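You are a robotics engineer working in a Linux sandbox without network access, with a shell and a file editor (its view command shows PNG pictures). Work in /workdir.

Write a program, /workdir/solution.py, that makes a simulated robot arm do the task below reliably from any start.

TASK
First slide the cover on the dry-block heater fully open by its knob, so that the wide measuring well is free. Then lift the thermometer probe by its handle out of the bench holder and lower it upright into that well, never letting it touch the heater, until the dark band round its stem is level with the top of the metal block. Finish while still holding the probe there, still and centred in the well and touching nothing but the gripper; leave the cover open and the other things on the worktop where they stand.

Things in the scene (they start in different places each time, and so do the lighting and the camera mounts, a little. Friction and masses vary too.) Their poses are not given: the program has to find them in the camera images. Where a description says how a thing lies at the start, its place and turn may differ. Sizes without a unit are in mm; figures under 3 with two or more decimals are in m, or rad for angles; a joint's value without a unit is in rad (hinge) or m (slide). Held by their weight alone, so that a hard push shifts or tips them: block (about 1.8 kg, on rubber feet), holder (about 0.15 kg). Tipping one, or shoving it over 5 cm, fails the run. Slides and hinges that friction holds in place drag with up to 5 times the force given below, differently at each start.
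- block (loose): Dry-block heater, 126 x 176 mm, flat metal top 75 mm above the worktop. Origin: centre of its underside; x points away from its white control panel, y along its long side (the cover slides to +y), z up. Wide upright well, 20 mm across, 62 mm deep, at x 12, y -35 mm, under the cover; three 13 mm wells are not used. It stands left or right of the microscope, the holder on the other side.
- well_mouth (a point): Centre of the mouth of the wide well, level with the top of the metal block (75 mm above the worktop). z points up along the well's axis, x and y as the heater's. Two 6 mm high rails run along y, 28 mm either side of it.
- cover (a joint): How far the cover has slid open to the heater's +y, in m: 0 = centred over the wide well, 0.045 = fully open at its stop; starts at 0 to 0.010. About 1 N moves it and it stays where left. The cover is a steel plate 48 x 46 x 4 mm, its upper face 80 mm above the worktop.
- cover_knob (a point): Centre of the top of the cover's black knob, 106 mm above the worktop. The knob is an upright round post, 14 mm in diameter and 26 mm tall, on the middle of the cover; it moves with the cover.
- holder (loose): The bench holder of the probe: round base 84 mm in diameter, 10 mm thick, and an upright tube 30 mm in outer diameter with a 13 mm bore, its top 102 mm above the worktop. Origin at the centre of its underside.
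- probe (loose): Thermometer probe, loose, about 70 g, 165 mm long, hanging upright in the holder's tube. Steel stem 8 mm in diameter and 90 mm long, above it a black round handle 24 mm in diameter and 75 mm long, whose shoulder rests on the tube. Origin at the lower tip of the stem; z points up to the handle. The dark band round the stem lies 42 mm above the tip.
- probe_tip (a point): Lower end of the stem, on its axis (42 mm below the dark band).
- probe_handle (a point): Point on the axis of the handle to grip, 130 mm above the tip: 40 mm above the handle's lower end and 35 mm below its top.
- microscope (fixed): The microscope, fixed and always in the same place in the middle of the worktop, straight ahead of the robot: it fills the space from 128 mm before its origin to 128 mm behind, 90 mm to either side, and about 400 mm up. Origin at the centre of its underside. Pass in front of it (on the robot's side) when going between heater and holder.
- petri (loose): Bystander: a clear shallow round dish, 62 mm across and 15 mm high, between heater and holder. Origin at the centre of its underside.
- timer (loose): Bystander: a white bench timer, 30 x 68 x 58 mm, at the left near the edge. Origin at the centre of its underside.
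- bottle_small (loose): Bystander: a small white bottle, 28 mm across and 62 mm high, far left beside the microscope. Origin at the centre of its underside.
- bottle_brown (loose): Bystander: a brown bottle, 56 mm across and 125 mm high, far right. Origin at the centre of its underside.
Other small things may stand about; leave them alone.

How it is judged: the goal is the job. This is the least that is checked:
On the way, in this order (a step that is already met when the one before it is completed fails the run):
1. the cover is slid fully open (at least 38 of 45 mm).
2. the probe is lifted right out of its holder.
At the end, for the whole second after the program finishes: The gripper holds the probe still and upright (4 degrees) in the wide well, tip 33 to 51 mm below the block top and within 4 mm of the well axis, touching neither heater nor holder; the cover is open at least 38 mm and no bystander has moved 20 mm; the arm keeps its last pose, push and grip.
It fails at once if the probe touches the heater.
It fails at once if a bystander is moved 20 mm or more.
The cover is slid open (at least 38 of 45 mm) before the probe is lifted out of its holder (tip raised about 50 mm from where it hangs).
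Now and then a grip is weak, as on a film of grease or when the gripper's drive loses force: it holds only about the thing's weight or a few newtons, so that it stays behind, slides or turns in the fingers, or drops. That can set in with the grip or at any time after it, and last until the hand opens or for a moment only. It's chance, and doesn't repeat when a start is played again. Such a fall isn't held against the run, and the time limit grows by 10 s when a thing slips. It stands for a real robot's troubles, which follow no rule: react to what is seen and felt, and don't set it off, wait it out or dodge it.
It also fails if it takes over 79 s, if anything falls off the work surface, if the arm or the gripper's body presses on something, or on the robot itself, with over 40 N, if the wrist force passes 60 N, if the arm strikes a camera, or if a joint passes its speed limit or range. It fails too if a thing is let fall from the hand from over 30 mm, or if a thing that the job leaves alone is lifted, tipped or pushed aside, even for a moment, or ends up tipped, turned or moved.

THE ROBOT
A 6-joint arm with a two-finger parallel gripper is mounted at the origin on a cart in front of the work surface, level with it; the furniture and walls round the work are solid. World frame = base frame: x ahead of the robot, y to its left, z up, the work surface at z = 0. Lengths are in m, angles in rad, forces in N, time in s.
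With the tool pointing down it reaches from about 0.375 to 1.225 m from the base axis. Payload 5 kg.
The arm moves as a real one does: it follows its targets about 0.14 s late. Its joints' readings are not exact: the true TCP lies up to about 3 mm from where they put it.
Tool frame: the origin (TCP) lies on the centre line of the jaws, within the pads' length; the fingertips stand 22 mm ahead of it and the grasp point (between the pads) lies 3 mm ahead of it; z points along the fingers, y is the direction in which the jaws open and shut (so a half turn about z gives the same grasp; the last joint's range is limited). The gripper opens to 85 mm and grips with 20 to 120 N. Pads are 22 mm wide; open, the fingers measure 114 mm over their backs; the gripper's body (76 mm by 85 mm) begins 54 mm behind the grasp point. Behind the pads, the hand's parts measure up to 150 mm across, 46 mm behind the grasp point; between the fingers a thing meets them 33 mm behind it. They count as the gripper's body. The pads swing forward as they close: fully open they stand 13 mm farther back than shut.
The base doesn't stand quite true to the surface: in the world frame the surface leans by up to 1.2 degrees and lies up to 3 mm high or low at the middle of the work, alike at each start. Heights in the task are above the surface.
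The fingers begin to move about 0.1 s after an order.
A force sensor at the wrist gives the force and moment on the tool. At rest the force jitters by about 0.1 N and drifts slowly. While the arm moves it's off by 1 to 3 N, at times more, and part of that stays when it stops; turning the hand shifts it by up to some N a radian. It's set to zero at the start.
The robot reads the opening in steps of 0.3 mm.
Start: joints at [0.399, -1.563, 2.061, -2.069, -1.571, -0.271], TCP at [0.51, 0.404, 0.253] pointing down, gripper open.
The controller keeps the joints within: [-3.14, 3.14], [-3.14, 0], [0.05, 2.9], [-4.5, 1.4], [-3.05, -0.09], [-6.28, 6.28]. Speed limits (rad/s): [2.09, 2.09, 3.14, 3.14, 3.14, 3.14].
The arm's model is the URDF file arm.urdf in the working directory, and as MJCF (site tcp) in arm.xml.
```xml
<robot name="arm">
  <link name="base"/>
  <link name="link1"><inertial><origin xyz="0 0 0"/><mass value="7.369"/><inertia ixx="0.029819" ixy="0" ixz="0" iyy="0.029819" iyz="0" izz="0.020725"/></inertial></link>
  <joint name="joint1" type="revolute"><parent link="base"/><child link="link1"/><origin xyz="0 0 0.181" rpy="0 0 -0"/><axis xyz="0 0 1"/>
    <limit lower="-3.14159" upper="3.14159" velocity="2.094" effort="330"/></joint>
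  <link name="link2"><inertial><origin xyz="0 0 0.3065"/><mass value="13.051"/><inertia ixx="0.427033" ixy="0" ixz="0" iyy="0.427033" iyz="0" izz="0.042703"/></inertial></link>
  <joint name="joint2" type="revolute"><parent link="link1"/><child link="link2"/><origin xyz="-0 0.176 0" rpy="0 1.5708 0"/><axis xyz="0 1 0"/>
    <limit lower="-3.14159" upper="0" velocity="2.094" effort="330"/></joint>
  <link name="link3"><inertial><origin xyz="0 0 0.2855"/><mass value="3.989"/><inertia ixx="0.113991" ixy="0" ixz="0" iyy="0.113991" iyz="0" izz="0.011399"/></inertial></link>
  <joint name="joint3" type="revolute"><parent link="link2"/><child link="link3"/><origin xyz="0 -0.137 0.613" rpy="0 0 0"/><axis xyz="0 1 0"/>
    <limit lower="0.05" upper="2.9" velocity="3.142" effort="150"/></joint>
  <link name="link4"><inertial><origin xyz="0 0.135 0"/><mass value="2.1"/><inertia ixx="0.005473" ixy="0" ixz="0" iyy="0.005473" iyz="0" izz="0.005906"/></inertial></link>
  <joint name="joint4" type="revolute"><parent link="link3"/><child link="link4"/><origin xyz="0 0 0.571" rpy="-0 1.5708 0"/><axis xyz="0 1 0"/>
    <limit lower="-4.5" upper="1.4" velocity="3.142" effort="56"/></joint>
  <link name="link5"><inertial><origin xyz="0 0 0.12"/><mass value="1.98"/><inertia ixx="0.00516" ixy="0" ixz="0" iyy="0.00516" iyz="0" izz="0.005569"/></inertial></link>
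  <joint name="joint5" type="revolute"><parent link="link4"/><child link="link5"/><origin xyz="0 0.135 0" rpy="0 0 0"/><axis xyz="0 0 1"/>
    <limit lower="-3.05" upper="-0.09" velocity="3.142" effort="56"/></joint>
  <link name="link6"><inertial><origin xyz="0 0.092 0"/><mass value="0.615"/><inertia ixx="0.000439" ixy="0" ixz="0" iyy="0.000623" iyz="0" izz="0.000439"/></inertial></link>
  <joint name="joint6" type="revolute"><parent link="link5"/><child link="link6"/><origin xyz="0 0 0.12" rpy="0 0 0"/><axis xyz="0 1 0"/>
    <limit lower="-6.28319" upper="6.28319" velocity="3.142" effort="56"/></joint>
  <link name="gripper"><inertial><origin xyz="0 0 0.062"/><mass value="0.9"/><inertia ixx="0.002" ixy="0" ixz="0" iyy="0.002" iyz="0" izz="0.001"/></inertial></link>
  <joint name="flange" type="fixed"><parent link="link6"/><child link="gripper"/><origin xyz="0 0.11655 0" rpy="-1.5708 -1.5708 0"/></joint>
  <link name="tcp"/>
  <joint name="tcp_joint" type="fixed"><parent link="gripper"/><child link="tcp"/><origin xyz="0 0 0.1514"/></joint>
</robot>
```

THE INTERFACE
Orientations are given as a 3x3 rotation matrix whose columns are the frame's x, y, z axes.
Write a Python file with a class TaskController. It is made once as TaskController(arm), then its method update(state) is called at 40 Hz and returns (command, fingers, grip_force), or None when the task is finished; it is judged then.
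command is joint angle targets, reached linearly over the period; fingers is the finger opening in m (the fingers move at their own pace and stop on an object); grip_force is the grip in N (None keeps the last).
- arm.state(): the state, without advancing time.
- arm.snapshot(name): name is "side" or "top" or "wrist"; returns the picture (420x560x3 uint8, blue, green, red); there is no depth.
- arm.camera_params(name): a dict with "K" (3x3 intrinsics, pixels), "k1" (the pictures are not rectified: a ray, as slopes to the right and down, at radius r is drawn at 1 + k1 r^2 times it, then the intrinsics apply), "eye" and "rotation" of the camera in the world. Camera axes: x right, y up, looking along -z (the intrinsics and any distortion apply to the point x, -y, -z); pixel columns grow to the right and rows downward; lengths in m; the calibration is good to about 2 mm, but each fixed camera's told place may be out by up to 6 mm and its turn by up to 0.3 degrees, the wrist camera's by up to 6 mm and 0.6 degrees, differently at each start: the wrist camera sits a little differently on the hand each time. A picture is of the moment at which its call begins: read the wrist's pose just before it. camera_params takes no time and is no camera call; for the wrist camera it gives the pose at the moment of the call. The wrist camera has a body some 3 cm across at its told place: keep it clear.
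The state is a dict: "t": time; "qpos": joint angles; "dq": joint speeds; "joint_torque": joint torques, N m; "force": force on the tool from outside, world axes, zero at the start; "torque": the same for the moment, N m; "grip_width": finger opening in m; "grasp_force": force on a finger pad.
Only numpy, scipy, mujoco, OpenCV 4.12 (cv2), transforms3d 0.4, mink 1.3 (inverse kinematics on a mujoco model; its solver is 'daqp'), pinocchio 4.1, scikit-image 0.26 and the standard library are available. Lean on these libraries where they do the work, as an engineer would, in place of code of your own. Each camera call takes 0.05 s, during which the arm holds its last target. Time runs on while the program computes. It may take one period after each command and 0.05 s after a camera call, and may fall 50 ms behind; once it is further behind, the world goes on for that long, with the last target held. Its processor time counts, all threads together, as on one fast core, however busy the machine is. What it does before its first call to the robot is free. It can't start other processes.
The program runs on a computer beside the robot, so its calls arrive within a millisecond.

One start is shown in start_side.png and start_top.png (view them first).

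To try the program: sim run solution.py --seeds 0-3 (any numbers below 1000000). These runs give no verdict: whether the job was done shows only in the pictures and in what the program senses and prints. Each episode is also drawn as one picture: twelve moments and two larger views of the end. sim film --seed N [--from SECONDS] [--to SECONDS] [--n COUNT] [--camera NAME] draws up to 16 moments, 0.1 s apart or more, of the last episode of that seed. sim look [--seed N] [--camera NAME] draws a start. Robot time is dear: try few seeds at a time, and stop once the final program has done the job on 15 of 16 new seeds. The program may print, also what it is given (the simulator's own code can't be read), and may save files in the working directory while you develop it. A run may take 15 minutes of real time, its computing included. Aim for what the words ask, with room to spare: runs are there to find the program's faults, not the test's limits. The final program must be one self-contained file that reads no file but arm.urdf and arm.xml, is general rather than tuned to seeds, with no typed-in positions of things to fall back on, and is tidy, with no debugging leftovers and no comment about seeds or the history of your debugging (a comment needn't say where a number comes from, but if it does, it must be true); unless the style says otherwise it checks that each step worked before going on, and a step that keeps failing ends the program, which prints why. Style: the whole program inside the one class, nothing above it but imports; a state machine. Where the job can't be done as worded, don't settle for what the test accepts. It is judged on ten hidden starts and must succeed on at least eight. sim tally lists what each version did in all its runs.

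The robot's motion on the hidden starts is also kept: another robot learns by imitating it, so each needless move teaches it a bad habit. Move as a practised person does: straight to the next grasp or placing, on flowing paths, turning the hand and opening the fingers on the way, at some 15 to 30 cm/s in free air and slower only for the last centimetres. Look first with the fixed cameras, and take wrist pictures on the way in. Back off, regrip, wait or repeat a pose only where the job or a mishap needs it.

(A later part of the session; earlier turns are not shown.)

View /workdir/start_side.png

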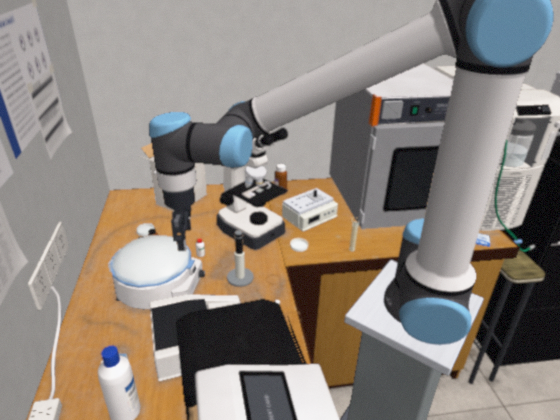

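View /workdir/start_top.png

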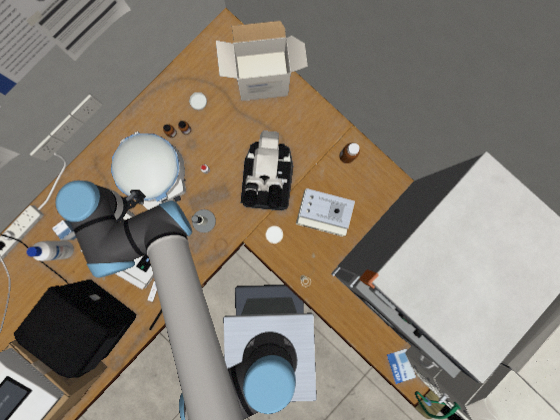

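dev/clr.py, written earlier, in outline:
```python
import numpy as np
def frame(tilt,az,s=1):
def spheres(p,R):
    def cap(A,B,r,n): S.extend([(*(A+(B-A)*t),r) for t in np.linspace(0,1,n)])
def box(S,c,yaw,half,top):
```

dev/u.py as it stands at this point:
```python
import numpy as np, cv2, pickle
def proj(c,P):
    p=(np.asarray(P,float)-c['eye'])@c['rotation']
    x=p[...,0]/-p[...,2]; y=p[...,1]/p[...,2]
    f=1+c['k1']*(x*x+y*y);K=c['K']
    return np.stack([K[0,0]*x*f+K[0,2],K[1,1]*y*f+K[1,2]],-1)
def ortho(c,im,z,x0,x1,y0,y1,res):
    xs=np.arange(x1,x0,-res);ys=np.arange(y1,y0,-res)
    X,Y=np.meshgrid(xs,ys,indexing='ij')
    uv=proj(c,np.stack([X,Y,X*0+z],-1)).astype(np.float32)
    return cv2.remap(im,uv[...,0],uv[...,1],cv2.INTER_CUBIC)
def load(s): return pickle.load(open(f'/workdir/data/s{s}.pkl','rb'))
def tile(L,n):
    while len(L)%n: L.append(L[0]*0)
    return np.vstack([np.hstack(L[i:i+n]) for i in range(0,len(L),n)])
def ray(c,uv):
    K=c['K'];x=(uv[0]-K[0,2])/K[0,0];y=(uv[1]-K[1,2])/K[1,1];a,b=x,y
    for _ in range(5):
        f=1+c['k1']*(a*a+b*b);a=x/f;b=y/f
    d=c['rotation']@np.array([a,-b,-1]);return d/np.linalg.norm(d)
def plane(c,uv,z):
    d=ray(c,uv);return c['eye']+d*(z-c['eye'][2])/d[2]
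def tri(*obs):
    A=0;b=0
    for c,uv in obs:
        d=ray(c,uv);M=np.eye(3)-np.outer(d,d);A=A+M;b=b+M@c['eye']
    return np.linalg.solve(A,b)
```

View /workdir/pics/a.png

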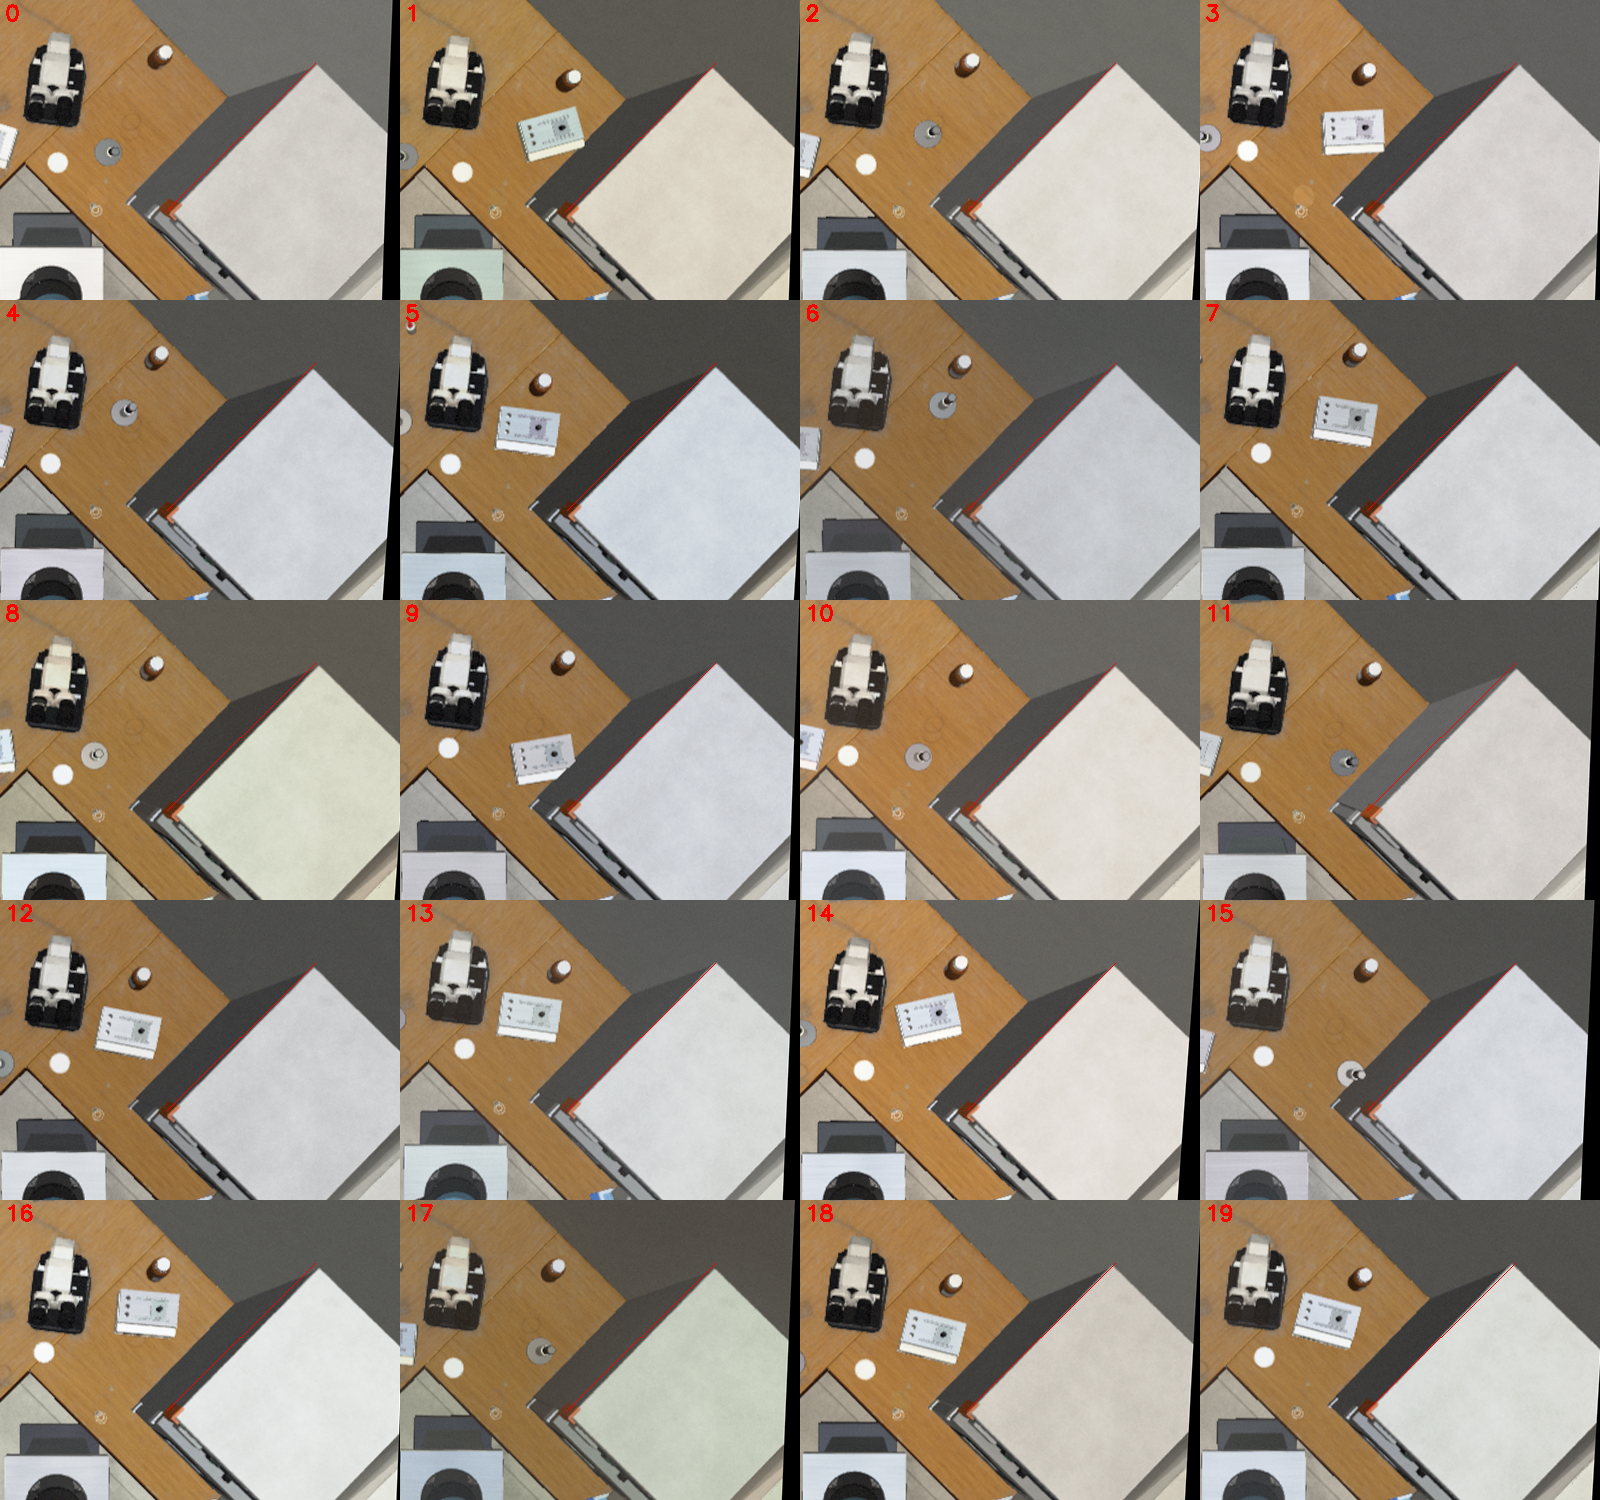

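```bash
cd /workdir/dev; cat > clr2.py <<'E'
from clr import *
def full(p,R):
    S,q3=spheres(p,R)
    Wr=S[12:]
    z=R[:,2];W=p-0.268*z
    q1=np.arctan2(W[1],W[0])-np.arcsin(0.174/np.hypot(*W[:2]));v=np.array([-np.sin(q1),np.cos(q1),0])
    def seg(A,B,r):
        t=np.clip((Wr[:,:3]-A)@(B-A)/((B-A)@(B-A)),0,1);return (np.linalg.norm(Wr[:,:3]-A-t[:,None]*(B-A),axis=1)-r-Wr[:,3]).min()
    sh=np.array([0,0,.181])
    slf=min(seg(sh*0,sh+[0,0,.03],.085),seg(sh,sh+.206*v,.078),seg(sh+.176*v,S[11,:3]+.137*v,.06))
    return np.array([box(S,oc,a,(.22,.2),.5),box(S,np.array([.645,0]),0,(.135,.095),.41),slf,box(S,np.array([.28,-.12]),0,(.02,.02),.12),(2.88-q3)*.3])
if __name__=='__main__':
  import warnings;warnings.simplefilter('ignore')
  for p in [(.454,-.29,.1),(.515,-.315,.1),(.515,-.315,.22),(.53,-.2,.1),(.57,-.2,.1),(.58,-.3,.1),(.58,-.3,.22),(.395,-.275,.15),(.425,-.275,.15),(.6,-.265,.15),(.565,-.22,.15),(.45,-.13,.15),(.42,0,.26),(.48,.16,.1),(.55,.17,.15),(.4,.2,.15),(.495,.245,.15)]:
    print('%-22s'%(p,),end='')
    for t in [35,45,50,55,60,70]:
        r=[(np.nan_to_num(full(np.array(p),frame(np.radians(t),np.radians(az),-1)),nan=-1),az) for az in range(60,240,4)]
        b=max(r,key=lambda x:x[0].min())
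        print(' | t%d: %4.0f%s az%3d'%(t,b[0].min()*1000,'omscq'[b[0].argmin()],b[1]),end='')
    print()
E
python3 clr2.py
```

```text
(0.454, -0.29, 0.1)    | t35:    7o az 96 | t45:   12o az 96 | t50:   14o az 96 | t55:   13o az 92 | t60:   -4c az 88 | t70:  -18m az 84
(0.515, -0.315, 0.1)   | t35:   -4o az144 | t45:    8o az128 | t50:    8c az124 | t55:   -6c az116 | t60:  -13o az100 | t70:  -10o az104
(0.515, -0.315, 0.22)  | t35:   -4o az144 | t45:    8o az128 | t50:   11o az124 | t55:   12o az124 | t60:   12o az124 | t70:   13o az124
(0.53, -0.2, 0.1)      | t35:   25m az168 | t45:   22m az164 | t50:   20m az160 | t55:   -0c az164 | t60:  -16c az148 | t70:  -24m az112
(0.57, -0.2, 0.1)      | t35:    8o az164 | t45:   26m az172 | t50:   16c az156 | t55:   -7c az160 | t60:  -28c az124 | t70:  -34m az124
(0.58, -0.3, 0.1)      | t35:  -16m az104 | t45:  -24o az148 | t50:  -16o az148 | t55:  -10o az148 | t60:  -17c az140 | t70:  -15m az116
(0.58, -0.3, 0.22)     | t35:  -15m az 60 | t45:  -24m az112 | t50:  -16o az148 | t55:  -10o az148 | t60:   -6o az152 | t70:   -5o az152
(0.395, -0.275, 0.15)  | t35:   -5o az 64 | t45:   -7m az 68 | t50:   -7o az 72 | t55:   -7o az 72 | t60:   -8m az 72 | t70:   -9o az 76
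(0.425, -0.275, 0.15)  | t35:    9o az 84 | t45:    9o az 84 | t50:    9o az 84 | t55:    9o az 84 | t60:    9o az 84 | t70:   -6c az 84
(0.6, -0.265, 0.15)    | t35:  -22m az120 | t45:  -24o az156 | t50:  -14o az156 | t55:   -7o az156 | t60:   -4o az156 | t70:  -12m az128
(0.565, -0.22, 0.15)   | t35:    5o az160 | t45:   31o az160 | t50:   40o az160 | t55:   32m az148 | t60:   14c az148 | t70:  -25m az120
(0.45, -0.13, 0.15)    | t35:   30q az180 | t45:   21q az132 | t50:   20m az128 | t55:   18q az128 | t60:   19m az124 | t70:   25m az128
(0.42, 0, 0.26)        | t35:   65m az200 | t45:   61m az208 | t50:   59m az212 | t55:   59m az212 | t60:   58q az212 | t70:   57m az216
(0.48, 0.16, 0.1)      | t35:   58m az108 | t45:   62m az116 | t50:   62m az116 | t55:   62m az116 | t60:   62m az116 | t70:   62m az116
(0.55, 0.17, 0.15)     | t35:   48m az112 | t45:   51m az108 | t50:   53m az104 | t55:   57m az 88 | t60:   59m az 88 | t70:   59m az 88
(0.4, 0.2, 0.15)       | t35:  125q az108 | t45:  125m az108 | t50:  125m az108 | t55:  126q az112 | t60:  127m az112 | t70:  127m az112
(0.495, 0.245, 0.15)   | t35:  122m az128 | t45:  127m az116 | t50:  130m az112 | t55:  135m az100 | t60:  138m az 96 | t70:  138m az 96
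```

```bash
cd /workdir/dev; python3 - <<'E'
from u import *
np.set_printoptions(precision=3,suppress=True)
L=[]
for s in [1,6,8,10,11,15,9,14]:
    d=load(s); o=ortho(*d['top'],0.075,0.25,0.8,-0.45,0.45,0.002)
    f=o.astype(np.float32)+1
    w=(f[...,2]-f[...,0])/(f[...,2]+f[...,0]+20)
    L+= [o,cv2.applyColorMap(np.clip((w+.1)*400,0,255).astype(np.uint8),cv2.COLORMAP_JET)]
    print(s,np.median(w),np.median(f.reshape(-1,3),0),np.percentile(f.mean(2),[2,98]))
cv2.imwrite('../pics/a.png',tile(L,4))
d=load(9)
def z(im,x0,x1,y0,y1,k):
    return cv2.resize(im[y0:y1,x0:x1],None,fx=k,fy=k,interpolation=cv2.INTER_CUBIC)
cv2.imwrite('../pics/b.png',np.hstack([z(d['top'][1],0,200,100,400,4),z(d['side'][1],100,320,120,420,4)]))
E
```

View /workdir/pics/a.png

View /workdir/pics/b.png

```text
1 0.2413793 [ 81. 129. 167.] [ 24.667 224.   ]
6 0.2 [ 79. 114. 147.] [ 44. 219.]
8 0.22222222 [ 81. 125. 160.] [ 23.667 232.667]
10 0.22962964 [ 88. 133. 177.] [ 47.333 232.333]
11 0.25 [ 82. 125. 164.] [ 23.333 228.667]
15 0.2 [ 86. 124. 159.] [ 50.    237.667]
9 0.20670885 [ 80. 119. 155.] [ 23.333 233.   ]
14 0.24731183 [ 88. 136. 181.] [ 27.333 238.667]
```

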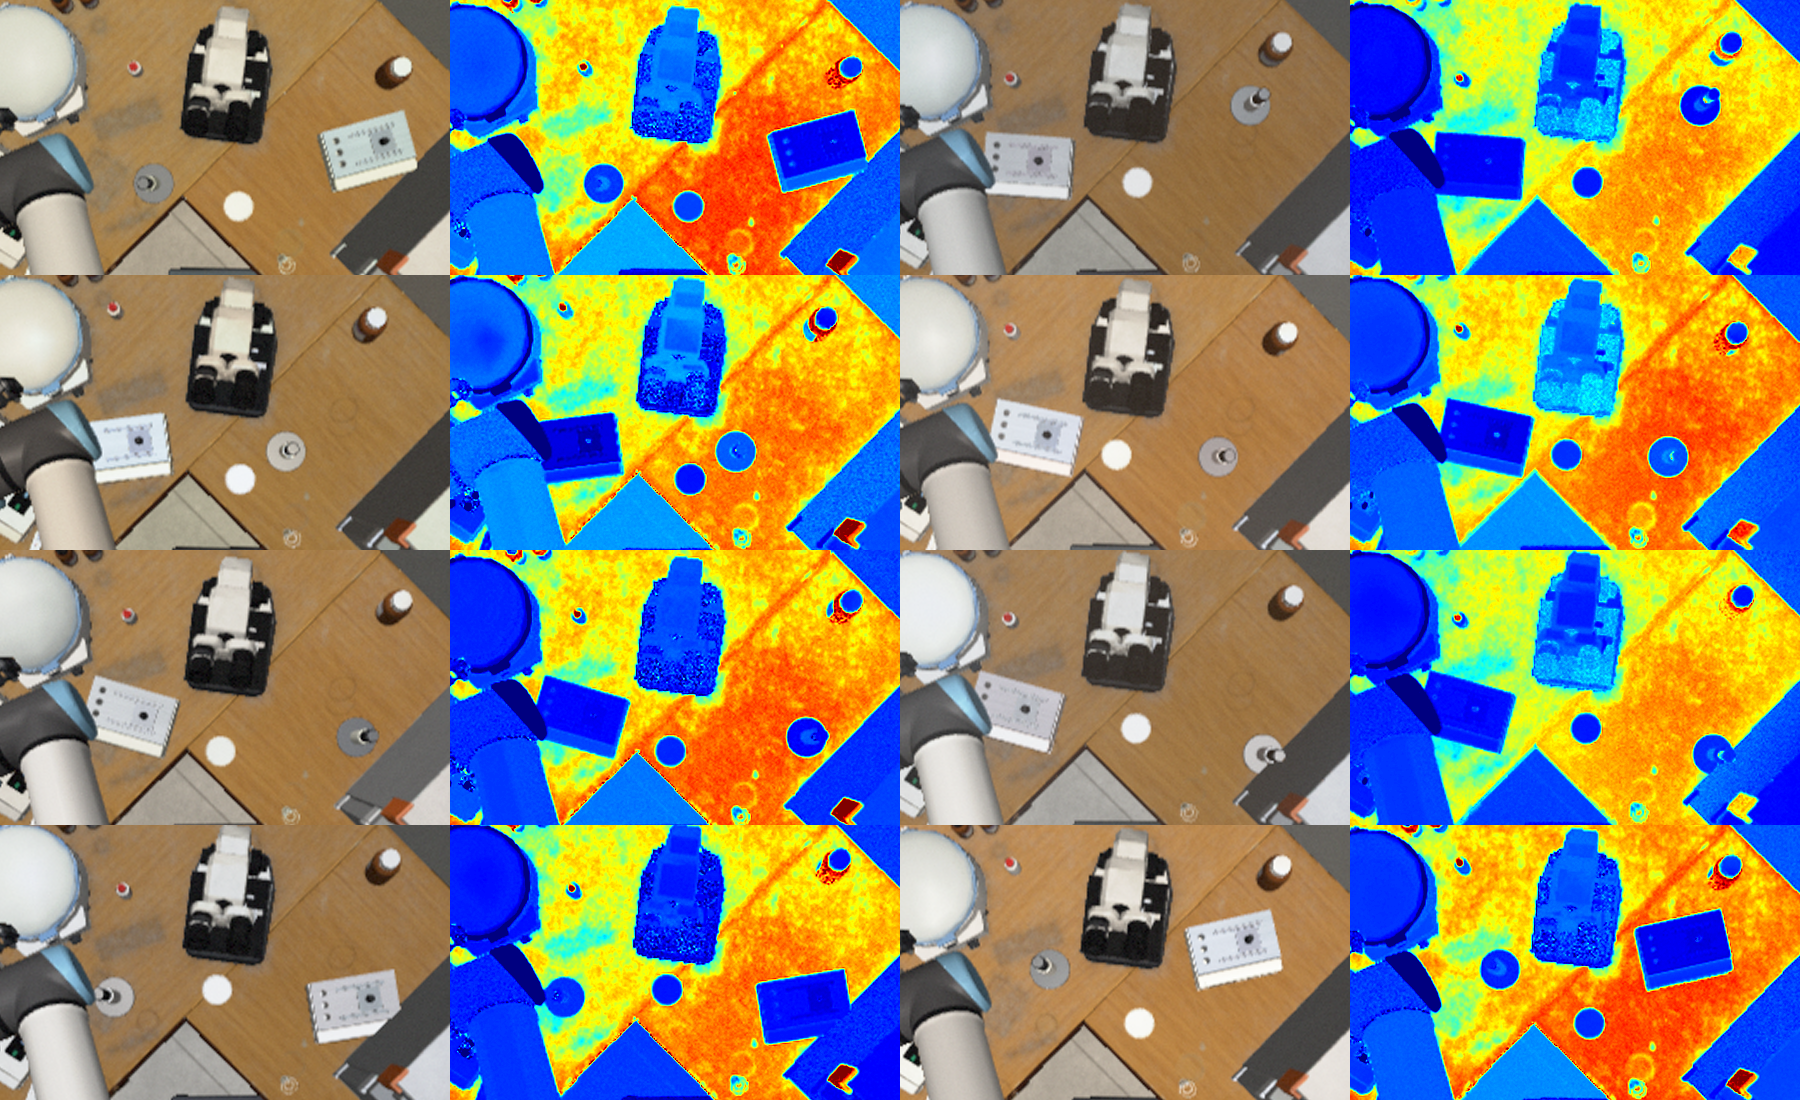

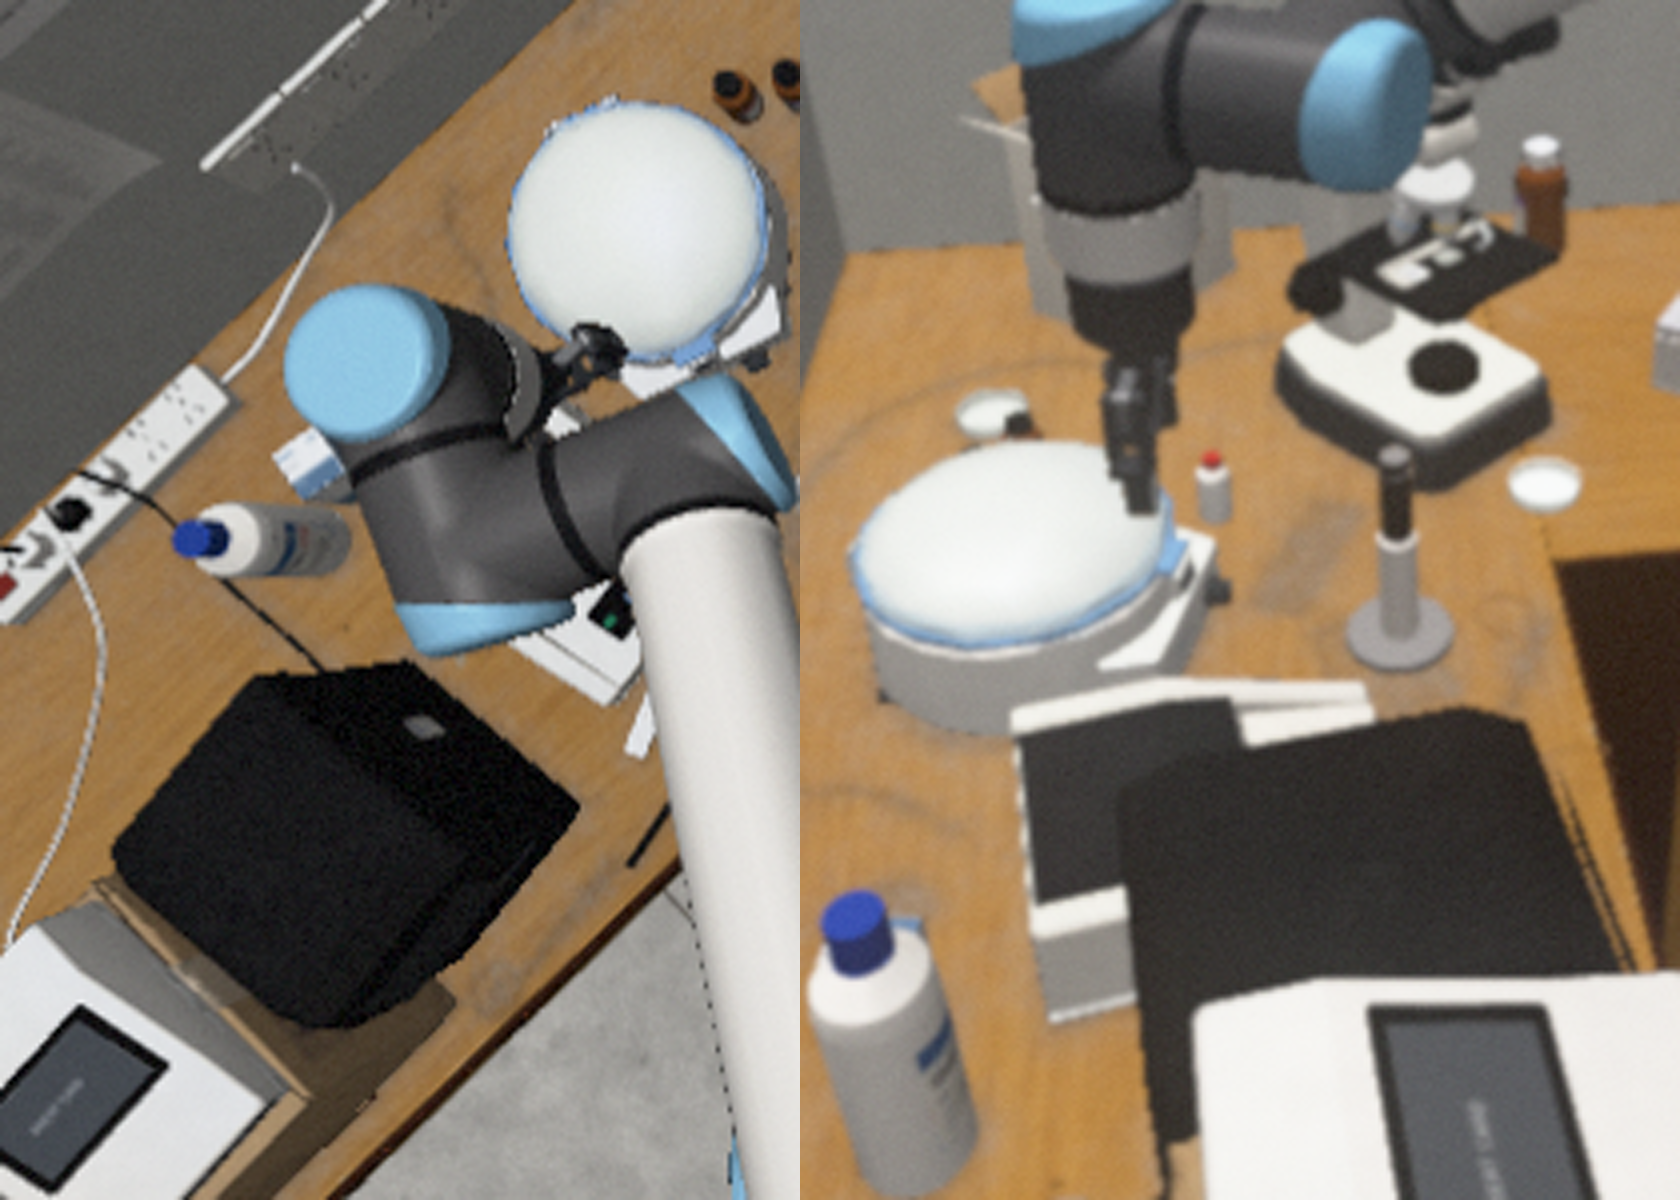

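```bash
cd /workdir/dev; cat > co.py <<'E'
from u import *
import time
np.set_printoptions(precision=3,suppress=True)
d=load(9);T=d['top'][0];S=d['side'][0];W=load(2)['wrist'][0]
t=lambda x,y:(T,(x/4-.5,100+y/4-.5)); s=lambda x,y:(S,(100+(x-800)/4-.5,120+y/4-.5))
print('centr latch',tri(t(697,352),s(1178,553),(W,(357,190))))
print('centr mid',tri(t(638,230),s(1012,535)), plane(*t(508,230),.12),plane(*t(768,230),.12),plane(*t(638,230),.12))
print('instr',tri(s(1165,680),(W,(185,77))), tri(s(1365,688),(W,(240,235))),plane(W,(0,133),.08),plane(W,(75,275),.08),plane(W,(265,295),.05))
print('black',tri(t(405,662),s(1240,750)),tri(t(530,860),s(1520,720)),tri(t(255,680),s(1125,795)))
res=0.003
X0,X1,Y0,Y1=.25,.85,-.48,.48
def maps(v,z):
    f=cv2.GaussianBlur(ortho(*v,z,X0,X1,Y0,Y1,res).astype(np.float32),(0,0),0.6)
    w=(f[...,2]-f[...,0])/(f[...,2]+f[...,0]+20)
    wood=np.percentile(w,70);g=f[...,0]
    grey=np.clip((0.6*wood-w)/(0.25*wood),0,1)
    pale=grey*np.clip((g/np.percentile(g,98)-.5)/.2,0,1)
    return grey.astype(np.float32),pale.astype(np.float32),f.mean(2)
def best(m,dist,inner,outer):
    k=np.clip(.5-dist/res,0,1)*(dist>-inner);o=np.clip(.5+dist/res,0,1)*(dist<outer)
    r=cv2.filter2D(m,-1,(k/k.sum()-o/o.sum()).astype(np.float32))
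    i,j=np.unravel_index(r.argmax(),r.shape)
    r2=r.copy();cv2.circle(r2,(int(j),int(i)),20,0,-1)
    return float(r[i,j]),X1-i*res,Y1-j*res,float(r2.max())
gx,gy=-np.mgrid[-42:43,-42:43]*res
for s in range(20):
    d=load(s);t0=time.process_time()
    _,p,_=maps(d['top'],.07)
    H=max((*best(p,np.maximum(abs(gx*np.cos(a)+gy*np.sin(a))-.063,abs(-gx*np.sin(a)+gy*np.cos(a))-.088),.03,.012),np.degrees(a)) for a in np.radians(np.arange(-90,90,4)))
    h=best(maps(d['top'],.008)[0],np.hypot(gx,gy)-.042,.008,.008)
    b=best(maps(d['top'],.125)[1],np.hypot(gx,gy)-.018,.02,.008)
    print(s,np.array(H),np.array(h),np.array(b),round(time.process_time()-t0,2))
E
python3 co.py
```

```text
centr latch [0.572 0.345 0.095]
centr mid [0.686 0.404 0.087] [0.678 0.505 0.12 ] [0.68  0.282 0.12 ] [0.679 0.393 0.12 ]
instr [0.52  0.473 0.09 ] [0.425 0.355 0.027] [0.414 0.608 0.08 ] [0.331 0.494 0.08 ] [0.413 0.323 0.05 ]
black [0.317 0.535 0.213] [0.184 0.432 0.234] [0.306 0.623 0.265]
0 [  0.787   0.481   0.201   0.364 -18.   ] [ 0.818  0.445 -0.171  0.331] [ 0.817  0.727 -0.321  0.603] 0.31
1 [ 0.901  0.499 -0.288  0.423 14.   ] [0.856 0.433 0.153 0.331] [ 0.823  0.658 -0.339  0.643] 0.28
2 [  0.781   0.457   0.201   0.353 -14.   ] [ 0.816  0.508 -0.219  0.333] [ 0.822  0.709 -0.33   0.566] 0.25
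3 [ 0.916  0.505 -0.288  0.419  2.   ] [0.83  0.49  0.147 0.326] [ 0.855  0.676 -0.321  0.769] 0.24
4 [  0.759   0.481   0.216   0.347 -14.   ] [ 0.848  0.568 -0.216  0.321] [ 0.84   0.724 -0.306  0.607] 0.27
5 [ 0.892  0.52  -0.216  0.396 -6.   ] [0.792 0.553 0.171 0.317] [ 0.869  0.658 -0.255  0.586] 0.29
6 [ 0.786  0.469  0.195  0.377 -2.   ] [ 0.817  0.598 -0.261  0.334] [ 0.873  0.706 -0.303  0.587] 0.25
7 [  0.9     0.538  -0.273   0.406 -10.   ] [0.77  0.4   0.207 0.318] [ 0.873  0.736 -0.306  0.603] 0.26
8 [0.665 0.457 0.18  0.328 6.   ] [ 0.848  0.448 -0.126  0.325] [ 0.837  0.706 -0.291  0.537] 0.3
9 [ 0.832  0.439 -0.261  0.419 10.   ] [0.656 0.457 0.234 0.331] [ 0.844  0.721 -0.318  0.512] 0.28
10 [  0.834   0.475   0.183   0.399 -14.   ] [ 0.803  0.436 -0.192  0.343] [ 0.831  0.676 -0.315  0.71 ] 0.31
11 [  0.783   0.469   0.195   0.331 -18.   ] [ 0.821  0.427 -0.276  0.328] [ 0.84   0.691 -0.342  0.509] 0.25
12 [  0.923   0.511  -0.213   0.406 -10.   ] [0.868 0.421 0.168 0.328] [ 0.858  0.673 -0.249  0.594] 0.3
13 [  0.89    0.547  -0.213   0.385 -10.   ] [0.766 0.55  0.198 0.359] [ 0.824  0.685 -0.303  0.641] 0.3
14 [ 0.908  0.553 -0.219  0.425 14.   ] [0.847 0.517 0.159 0.338] [ 0.821  0.709 -0.3    0.659] 0.29
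15 [  0.732   0.478   0.222   0.322 -18.   ] [ 0.556  0.391 -0.288  0.343] [ 0.854  0.7   -0.327  0.49 ] 0.29
16 [ 0.883  0.574 -0.27   0.383 -6.   ] [0.63  0.499 0.24  0.32 ] [ 0.84   0.703 -0.306  0.763] 0.23
17 [ 0.799  0.478  0.198  0.404 -6.   ] [ 0.78   0.451 -0.27   0.32 ] [ 0.856  0.691 -0.3    0.614] 0.24
18 [  0.92    0.505  -0.222   0.4   -14.   ] [0.85  0.43  0.198 0.326] [ 0.847  0.658 -0.279  0.548] 0.24
19 [  0.901   0.547  -0.21    0.394 -14.   ] [0.782 0.514 0.237 0.331] [ 0.855  0.67  -0.309  0.536] 0.28
```

```bash
cd /workdir; mkdir -p parts; cat > parts/0head.py <<'E'
import cv2
import mujoco
import numpy as np
from scipy.interpolate import BPoly
from scipy.ndimage import gaussian_filter1d
from scipy.optimize import least_squares, minimize
from scipy.spatial.transform import Rotation


class TaskController:
    """Opens the heater's cover, then holds the thermometer probe in the wide well."""

    PERIOD = 0.025
    UP = np.array([0.0, 0.0, 1.0])

    BLOCK_TOP = 0.075
    WELL_IN_BLOCK = np.array([0.012, -0.035, 0.0])
    TRAVEL = 0.045
    KNOB_TOP = 0.031
    TIP_IN_HOLDER = 0.012
    BAND = 0.042
    GRIP_HEIGHT = 0.137

    FIXTURES = np.array([
        [0.319, -0.512, -0.785, 0.220, 0.200, 0.50],   # oven
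        [0.642, -0.005, 0.0, 0.133, 0.095, 0.41],      # microscope
        [0.675, 0.400, 0.5, 0.135, 0.120, 0.13],       # centrifuge
        [0.410, 0.470, 0.8, 0.110, 0.100, 0.10],       # flat instrument
        [0.180, 0.590, 0.785, 0.130, 0.130, 0.27],     # black instrument
        [0.280, -0.120, 0.0, 0.020, 0.020, 0.12],      # measuring cylinder
    ])
    ROOM = 0.04

    def __init__(self, arm):
        self.arm = arm
        self.model = mujoco.MjModel.from_xml_path("arm.xml")
        self.data = mujoco.MjData(self.model)
        cv2.setNumThreads(1)
E
cat > parts/3plan.py <<'E'

    # ------------------------------------------------------- kinematics and planning

    @staticmethod
    def heading(angle):
        """Level unit vector(s) at the given angle from the world's x axis."""
        return np.stack([np.cos(angle), np.sin(angle), np.zeros_like(angle)], -1)

    def tool_axes(self, pose):
        """The tool's x, y and z axes at the given pose(s)."""
        slant, back = pose[..., 3:4], self.heading(pose[..., 4])
        x = np.cos(slant) * back - np.sin(slant) * self.UP
        z = -np.sin(slant) * back - np.cos(slant) * self.UP
        return x, self.heading(pose[..., 4] - np.pi / 2), z

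    def measured_tool(self):
        """Position and rotation of the TCP according to the joint readings."""
        self.data.qpos[:] = self.sensed["qpos"]
        mujoco.mj_kinematics(self.model, self.data)
        site = self.data.site("tcp")
        return site.xpos.copy(), site.xmat.reshape(3, 3).copy()

    def solve_arm(self, poses):
        """Closed-form inverse kinematics, for the planner's thousands of poses at once.

        Returns the joint angles, the centres of the elbow and the three wrist joints,
        and the direction of the shoulder's axis.
        """
        link = self.model.body_pos
        height, upper, fore, hop = link[1, 2], link[3, 2], link[4, 2], link[6, 2]
        x, _, z = self.tool_axes(poses)
        wrist3 = poses[:, :3] - (link[7, 1] + self.model.site_pos[0, 2]) * z
        aside = link[2:6, 1].sum() / np.hypot(wrist3[:, 0], wrist3[:, 1])
        q1 = np.arctan2(wrist3[:, 1], wrist3[:, 0]) - np.arcsin(np.minimum(aside, 1))
        out, side = self.heading(q1), self.heading(q1 + np.pi / 2)
        q5 = -np.arccos((z * side).sum(1))
        axis5 = np.cross(side, z) / np.sin(q5)[:, None]
        q6 = np.arctan2((np.cross(axis5, x) * z).sum(1), (axis5 * x).sum(1))
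        wrist2 = wrist3 - hop * axis5
        wrist1 = wrist2 - link[5, 1] * side
        reach, rise = (wrist1 * out).sum(1), wrist1[:, 2] - height
        q3 = np.arccos(np.clip((reach**2 + rise**2 - upper**2 - fore**2) / (2 * upper * fore), -1, 1))
        q2 = -np.arctan2(rise, reach) - np.arctan2(fore * np.sin(q3), upper + fore * np.cos(q3))
        q4 = np.arctan2(-axis5[:, 2], (axis5 * out).sum(1)) - np.pi / 2 - q2 - q3
        elbow = (upper * np.cos(q2)[:, None] * out + link[2:4, 1].sum() * side
                 + (height - upper * np.sin(q2))[:, None] * self.UP)
        return np.stack([q1, q2, q3, q4, q5, q6], 1), (elbow, wrist1, wrist2, wrist3), side

    def gaps(self, poses, boxes, carrying=False, reaching=False):
        """Clearances (poses x checks) of the arm, taken as spheres, from boxes and itself.

        When reaching for a thing, the fingers are checked against the fixtures only.
        """
        joints, (elbow, wrist1, wrist2, wrist3), side = self.solve_arm(poses)
        x, y, z = self.tool_axes(poses)
        tcp = poses[:, :3]

        def row(start, end, count, radius):
            return [(start + (end - start) * share, radius) for share in np.linspace(0, 1, count)]

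        body = (row(0.9 * wrist1 + 0.1 * elbow, 0.6 * wrist1 + 0.4 * elbow, 4, 0.046)
                + row(wrist1 - 0.03 * side, wrist2, 4, 0.048)
                + row(1.25 * wrist2 - 0.25 * wrist3, wrist3 - 0.02 * z, 4, 0.048)
                + row(wrist3 + 0.04 * z, tcp - 0.085 * z, 4, 0.048)
                + row(tcp - 0.05 * (z + y), tcp - 0.05 * (z - y), 2, 0.022)
                + [(tcp + 0.08 * x + 0.019 * y - 0.121 * z, 0.024)])
        tips = row(tcp + 0.01 * z - 0.026 * y, tcp + 0.01 * z + 0.026 * y, 2, 0.014)
        if carrying:
            tips += row(tcp - 0.04 * self.UP, tcp - self.GRIP_HEIGHT * self.UP, 3, 0.012)
        centres = np.stack([centre for centre, _ in body + tips], 1)
        radii = np.array([radius for _, radius in body + tips])

        checks = [0.3 * (self.model.jnt_range[2, 1] - joints[:, 2]),
                  (centres[..., 2] - radii)[:, :len(body)].min(1),
                  (np.hypot(np.hypot(centres[..., 0], centres[..., 1]),
                            np.maximum(centres[..., 2] - 0.21, 0)) - radii).min(1) - 0.09]
        for index, (cx, cy, turn, half_x, half_y, top) in enumerate(boxes):
            dx, dy = centres[..., 0] - cx, centres[..., 1] - cy
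            beyond = np.array([abs(dx * np.cos(turn) + dy * np.sin(turn)) - half_x,
                               abs(dy * np.cos(turn) - dx * np.sin(turn)) - half_y,
                               centres[..., 2] - top])
            gap = np.sqrt((np.maximum(beyond, 0)**2).sum(0)) + np.minimum(beyond.max(0), 0) - radii
            spare_tips = reaching and index >= len(self.FIXTURES)
            checks.append((gap[:, :len(body)] if spare_tips else gap).min(1))
        return np.stack(checks, 1)

    def obstacles(self, with_probe=True):
        """Keep-out boxes: the fixtures, then the things that the cameras found."""
        well, yaw, holder = self.scene[self.WELL], self.scene[self.YAW], self.scene[self.HOLDER]
        block = well - Rotation.from_euler("z", yaw).apply(self.WELL_IN_BLOCK)
        track = well + self.TRAVEL / 2 * self.heading(yaw + np.pi / 2)
        return np.vstack([self.FIXTURES, *self.bystanders,
                          [*block[:2], yaw, 0.063, 0.088, well[2] + 0.006],
                          [*track[:2], yaw, 0.007, 0.030, well[2] + self.KNOB_TOP],
                          [*holder[:2], 0, 0.015, 0.015, 0.177 if with_probe else 0.102]])

    def rate_attitudes(self, points, slants):
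        """Cost of working at all the points, for each slant and bearing of the hand."""
        grid = np.stack(np.meshgrid(slants, self.BEARINGS, indexing="ij"), -1).reshape(-1, 2)
        poses = np.vstack([np.c_[np.tile(point, (len(grid), 1)), grid] for point in points])
        gaps = self.gaps(poses, self.obstacles(with_probe=False), reaching=True).min(1)
        least = gaps.reshape(len(points), len(slants), -1).min(0)
        return 12 * np.maximum(1 - least / self.ROOM, 0)**2

    def choose_attitudes(self):
        """Picks the hand's slant and bearing at knob, holder and well: clear, with little turning."""
        well, knob = self.scene[self.WELL], self.knob_top()
        opened = well + self.TRAVEL * self.slide_direction() + self.KNOB_TOP * self.UP
        handle = self.scene[self.HOLDER] + (self.TIP_IN_HOLDER + self.GRIP_HEIGHT) * self.UP
        sunk = well + (self.GRIP_HEIGHT - self.BAND) * self.UP
        at_knob = self.rate_attitudes([knob, opened, opened + 0.06 * self.UP], self.KNOB_SLANTS)
        at_holder = self.rate_attitudes([handle, handle + 0.11 * self.UP], self.PROBE_SLANTS)
        at_well = self.rate_attitudes([sunk, sunk + 0.1 * self.UP], self.PROBE_SLANTS)

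        at_knob += 0.3 * (self.BEARINGS - self.pose[4])**2 + (self.KNOB_SLANTS[:, None] - 0.5)**2
        turning = 0.3 * (self.BEARINGS[:, None] - self.BEARINGS)**2
        to_holder = at_knob.min(0)[:, None] + turning
        total = ((to_holder.min(0) + at_holder)[:, :, None] + turning + at_well[:, None, :]
                 + 3 * (self.PROBE_SLANTS[:, None, None] - self.PROBE_SLANTS[0])**2)
        slant, holder, into = np.unravel_index(total.argmin(), total.shape)
        first = to_holder[:, holder].argmin()
        self.knob_attitude = [self.KNOB_SLANTS[at_knob[:, first].argmin()], self.BEARINGS[first]]
        self.holder_attitude = [self.PROBE_SLANTS[slant], self.BEARINGS[holder]]
        self.well_attitude = [self.PROBE_SLANTS[slant], self.BEARINGS[into]]

    def plan_path(self, goal, leave, enter, carrying=False):
        """Poses from here to the goal: straight out, along a clear curve, straight in.

        leave and enter are the offsets of the curve's ends from the start and the goal.
        Also returns the curve's least clearance.
        """
        leave, enter = np.r_[leave, 0, 0], np.r_[enter, 0, 0]
        first, last = self.pose + leave, goal + enter
        lead_out, lead_in = (0.03 * way / max(np.linalg.norm(way), 1e-9) for way in (leave, enter))
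        net = np.vstack([first, np.linspace(first + lead_out, last + lead_in, 5), last])
        basis = BPoly(np.eye(len(net))[:, None], [0, 1])
        coarse, boxes = basis(np.linspace(0, 1, 24)), self.obstacles(with_probe=not carrying)

        def nets(bends):
            return net + np.pad(bends.reshape(-1, 3, 5) / self.METRIC, ((0, 0), (2, 2), (0, 0)))

        def cost_and_slope(bend):
            paths = coarse @ nets(bend + 1e-4 * np.eye(len(bend) + 1, len(bend), -1))
            gaps = self.gaps(paths.reshape(-1, 5), boxes, carrying).reshape(len(paths), -1)
            cost = (len(coarse) * ((np.diff(paths, axis=1) * self.METRIC)**2).sum((1, 2))
                    + 0.3 * (np.maximum(1 - gaps / self.ROOM, 0)**2).sum(1))
            return cost[0], (cost[1:] - cost[0]) / 1e-4

        best = None
        for arch in (0.03, 0.3):
            found = minimize(cost_and_slope, np.tile([-0.1, 0, arch, 0, 0], 3), jac=True,
                             method="L-BFGS-B", options={"maxfun": 30, "ftol": 1e-3})
            if best is None or found.fun < best.fun:
                best = found
            curve = basis(np.linspace(0, 1, 120)) @ nets(best.x)[0]
            gaps = self.gaps(curve, boxes, carrying).min(1)
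            if gaps.min() > min(0.02, gaps[0] - 0.003, gaps[-1] - 0.003):
                break
        return np.vstack([self.pose, curve, goal]), gaps.min()
E
cat > dev/tp.py <<'E'
import numpy as np,time,os
os.chdir('/workdir')
src=open('parts/0head.py').read()+'''
    WELL=slice(0,3);YAW=3;COVER=4;HOLDER=slice(5,8)
    BEARINGS=np.radians(np.arange(-30,200,4.));KNOB_SLANTS=np.radians(np.arange(10,56,5.));PROBE_SLANTS=np.radians([40,45,50,55.])
    METRIC=np.array([1,1,1,.2,.2])
    def slide_direction(s): return s.heading(s.scene[3]+np.pi/2)
    def knob_top(s): return s.scene[:3]+s.scene[4]*s.slide_direction()+s.KNOB_TOP*s.UP
'''+open('parts/3plan.py').read()
exec(src)
np.set_printoptions(precision=3,suppress=True,linewidth=200)
C=TaskController(None)
print(C.solve_arm(np.array([[.509,.404,.253,0,np.arctan2(.621,.784)]]))[0])
p=np.array([[.5,-.2,.15,.8,2.5]]);C.sensed={'qpos':C.solve_arm(p)[0][0]};print(C.measured_tool()[0],abs(C.measured_tool()[1]-np.array(C.tool_axes(p[0])).T).max())
L=[(.481,.201,-18,.445,-.171,.727,-.321),(.499,-.288,14,.433,.153,.658,-.339),(.457,.201,-14,.508,-.219,.709,-.33),(.505,-.288,2,.49,.147,.676,-.321),(.481,.216,-14,.568,-.216,.724,-.306),(.52,-.216,-6,.553,.171,.658,-.255),(.469,.195,-2,.598,-.261,.706,-.303),(.538,-.273,-10,.4,.207,.736,-.306),(.457,.18,6,.448,-.126,.706,-.291),(.439,-.261,10,.457,.234,.721,-.318),(.475,.183,-14,.436,-.192,.676,-.315),(.469,.195,-18,.427,-.276,.691,-.342),(.511,-.213,-10,.421,.168,.673,-.249),(.547,-.213,-10,.55,.198,.685,-.303),(.553,-.219,14,.517,.159,.709,-.3),(.478,.222,-18,.391,-.288,.7,-.327),(.574,-.27,-6,.499,.24,.703,-.306),(.478,.198,-6,.451,-.27,.691,-.3),(.505,-.222,-14,.43,.198,.658,-.279),(.547,-.21,-14,.514,.237,.67,-.309)]
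for i,(bx,by,yaw,hx,hy,ox,oy) in enumerate(L):
    yaw=np.radians(yaw);w=np.array([bx,by,.075])+Rotation.from_euler('z',yaw).apply(C.WELL_IN_BLOCK)
    C.scene=np.r_[w,yaw,.005,hx,hy,0];C.bystanders=[[ox,oy,0,.025,.025,.125]];C.pose=np.array([.509,.404,.253,0,.67])
    t0=time.process_time();C.choose_attitudes();out='%2d %s t%.2f'%(i,np.degrees([*C.knob_attitude,*C.holder_attitude,C.well_attitude[1]]).round().astype(int),time.process_time()-t0)
    U=C.UP
    for j,(g,l,e,c) in enumerate([(np.r_[C.knob_top(),C.knob_attitude],0*U,.04*U,0),(np.r_[hx,hy,.149,C.holder_attitude],.03*U,.06*U,0),(np.r_[w+.095*U,C.well_attitude],.105*U,.085*U,1)]):
        t0=time.process_time();P,gap=C.plan_path(g,l,e,c);t=time.process_time()-t0
        G=C.gaps(g[None],C.obstacles(False),reaching=True)[0]
        out+=' | end %3.0f(%d) gap %3.0f len %.2f zmax %.2f xmin %.2f t%.2f'%(G.min()*1e3,G.argmin(),gap*1e3,np.linalg.norm(np.diff(P[:,:3],axis=0),axis=1).sum(),P[:,2].max(),P[:,0].min(),t)
        C.pose=g.copy()
        if j==0:C.pose[:3]+=.04*C.slide_direction()
    print(out)
E
OMP_NUM_THREADS=1 python3 dev/tp.py
```

```text
[[ 0.4   -1.563  2.062 -2.069 -1.571 -0.27 ]]
[ 0.5  -0.2   0.15] 6.435407165050755e-06
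 0 [ 10  86  40 134 134] t0.04 | end  36(11) gap  21 len 0.31 zmax 0.25 xmin 0.48 t0.03 | end  30(4) gap  12 len 0.57 zmax 0.26 xmin 0.40 t0.10 | end  52(4) gap  -0 len 0.65 zmax 0.34 xmin 0.42 t0.05
 1 [ 45 134  50  74  18] t0.02 | end   9(3) gap   9 len 0.83 zmax 0.25 xmin 0.38 t0.11 | end  46(4) gap  12 len 0.61 zmax 0.26 xmin 0.39 t0.07 | end  31(3) gap  -0 len 0.84 zmax 0.41 xmin 0.38 t0.12
 2 [ 10  90  40 138 138] t0.02 | end  36(11) gap  21 len 0.31 zmax 0.25 xmin 0.46 t0.03 | end  38(4) gap  11 len 0.65 zmax 0.26 xmin 0.40 t0.10 | end  66(4) gap  -0 len 0.72 zmax 0.34 xmin 0.43 t0.07
 3 [ 50 126  50  98  22] t0.02 | end   7(8) gap   9 len 0.84 zmax 0.25 xmin 0.37 t0.07 | end  39(4) gap  12 len 0.65 zmax 0.26 xmin 0.41 t0.08 | end  33(4) gap  -0 len 0.90 zmax 0.43 xmin 0.42 t0.12
 4 [ 10 102  50 162 162] t0.02 | end  36(11) gap  20 len 0.30 zmax 0.25 xmin 0.49 t0.03 | end  35(4) gap  11 len 0.70 zmax 0.26 xmin 0.42 t0.10 | end  53(4) gap  -0 len 0.77 zmax 0.34 xmin 0.43 t0.12
 5 [ 35 146  45 142 142] t0.03 | end  20(11) gap  19 len 0.78 zmax 0.25 xmin 0.39 t0.09 | end  42(4) gap   8 len 0.68 zmax 0.27 xmin 0.44 t0.11 | end  42(3) gap  -0 len 0.81 zmax 0.35 xmin 0.43 t0.10
 6 [10 62 40  6 86] t0.02 | end  36(11) gap  20 len 0.31 zmax 0.25 xmin 0.48 t0.02 | end  38(4) gap  11 len 0.83 zmax 0.35 xmin 0.38 t0.11 | end  46(4) gap  -0 len 0.89 zmax 0.42 xmin 0.38 t0.11
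 7 [40 10 45 54 18] t0.02 | end  10(9) gap  18 len 0.95 zmax 0.37 xmin 0.40 t0.10 | end  42(4) gap   8 len 0.93 zmax 0.43 xmin 0.38 t0.11 | end  40(3) gap  -0 len 0.88 zmax 0.41 xmin 0.39 t0.12
 8 [ 10  90  40 138 138] t0.02 | end  36(11) gap  21 len 0.33 zmax 0.25 xmin 0.47 t0.02 | end  26(4) gap  11 len 0.51 zmax 0.26 xmin 0.39 t0.06 | end  45(4) gap  -0 len 0.61 zmax 0.35 xmin 0.41 t0.05
 9 [45 98 55 90 18] t0.02 | end  13(11) gap  14 len 0.78 zmax 0.25 xmin 0.38 t0.05 | end  30(6) gap  14 len 0.64 zmax 0.25 xmin 0.39 t0.06 | end  18(4) gap  -0 len 0.93 zmax 0.46 xmin 0.43 t0.11
10 [ 15  70  40  98 102] t0.02 | end  34(4) gap  22 len 0.32 zmax 0.25 xmin 0.48 t0.02 | end  37(4) gap  12 len 0.60 zmax 0.26 xmin 0.38 t0.08 | end  41(4) gap  -0 len 0.68 zmax 0.35 xmin 0.40 t0.08
11 [10 66 40 82 82] t0.02 | end  36(11) gap  21 len 0.32 zmax 0.25 xmin 0.47 t0.02 | end   8(4) gap   8 len 0.67 zmax 0.26 xmin 0.38 t0.06 | end  43(4) gap  -0 len 0.77 zmax 0.35 xmin 0.39 t0.07
12 [ 35 138  40 138 142] t0.02 | end  20(11) gap  20 len 0.78 zmax 0.26 xmin 0.38 t0.08 | end  69(12) gap   8 len 0.62 zmax 0.27 xmin 0.42 t0.08 | end  43(3) gap  -0 len 0.73 zmax 0.34 xmin 0.42 t0.07
13 [ 45 158  55 174 150] t0.02 | end  18(11) gap  19 len 0.80 zmax 0.25 xmin 0.39 t0.09 | end  38(5) gap   9 len 0.70 zmax 0.26 xmin 0.43 t0.10 | end  39(8) gap  -0 len 0.82 zmax 0.34 xmin 0.43 t0.08
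14 [ 30 -10  45  94   6] t0.02 | end  14(3) gap  14 len 0.95 zmax 0.37 xmin 0.40 t0.08 | end  40(5) gap   9 len 0.89 zmax 0.41 xmin 0.37 t0.10 | end  37(4) gap  -0 len 0.90 zmax 0.44 xmin 0.41 t0.11
15 [10 66 40 62 78] t0.02 | end  36(11) gap  21 len 0.29 zmax 0.25 xmin 0.48 t0.02 | end -18(3) gap -18 len 0.77 zmax 0.30 xmin 0.38 t0.08 | end  39(4) gap -18 len 0.83 zmax 0.36 xmin 0.38 t0.06
16 [30 10 40 46 18] t0.02 | end  15(3) gap  15 len 1.01 zmax 0.43 xmin 0.42 t0.10 | end  36(5) gap   7 len 0.98 zmax 0.41 xmin 0.39 t0.10 | end  44(4) gap  -0 len 0.96 zmax 0.44 xmin 0.44 t0.11
17 [10 70 50 98 98] t0.02 | end  36(11) gap  21 len 0.31 zmax 0.25 xmin 0.49 t0.02 | end  25(3) gap  13 len 0.67 zmax 0.26 xmin 0.38 t0.09 | end  54(4) gap  -0 len 0.75 zmax 0.34 xmin 0.40 t0.09
18 [ 30 154  40 146 138] t0.02 | end  22(3) gap  18 len 0.77 zmax 0.26 xmin 0.39 t0.07 | end  69(12) gap   7 len 0.63 zmax 0.27 xmin 0.43 t0.10 | end  39(3) gap  -0 len 0.76 zmax 0.34 xmin 0.43 t0.07
19 [ 45 158  50 154 150] t0.02 | end  20(11) gap  19 len 0.80 zmax 0.25 xmin 0.39 t0.09 | end  43(6) gap   9 len 0.71 zmax 0.27 xmin 0.42 t0.10 | end  37(3) gap  -0 len 0.82 zmax 0.35 xmin 0.43 t0.06
```

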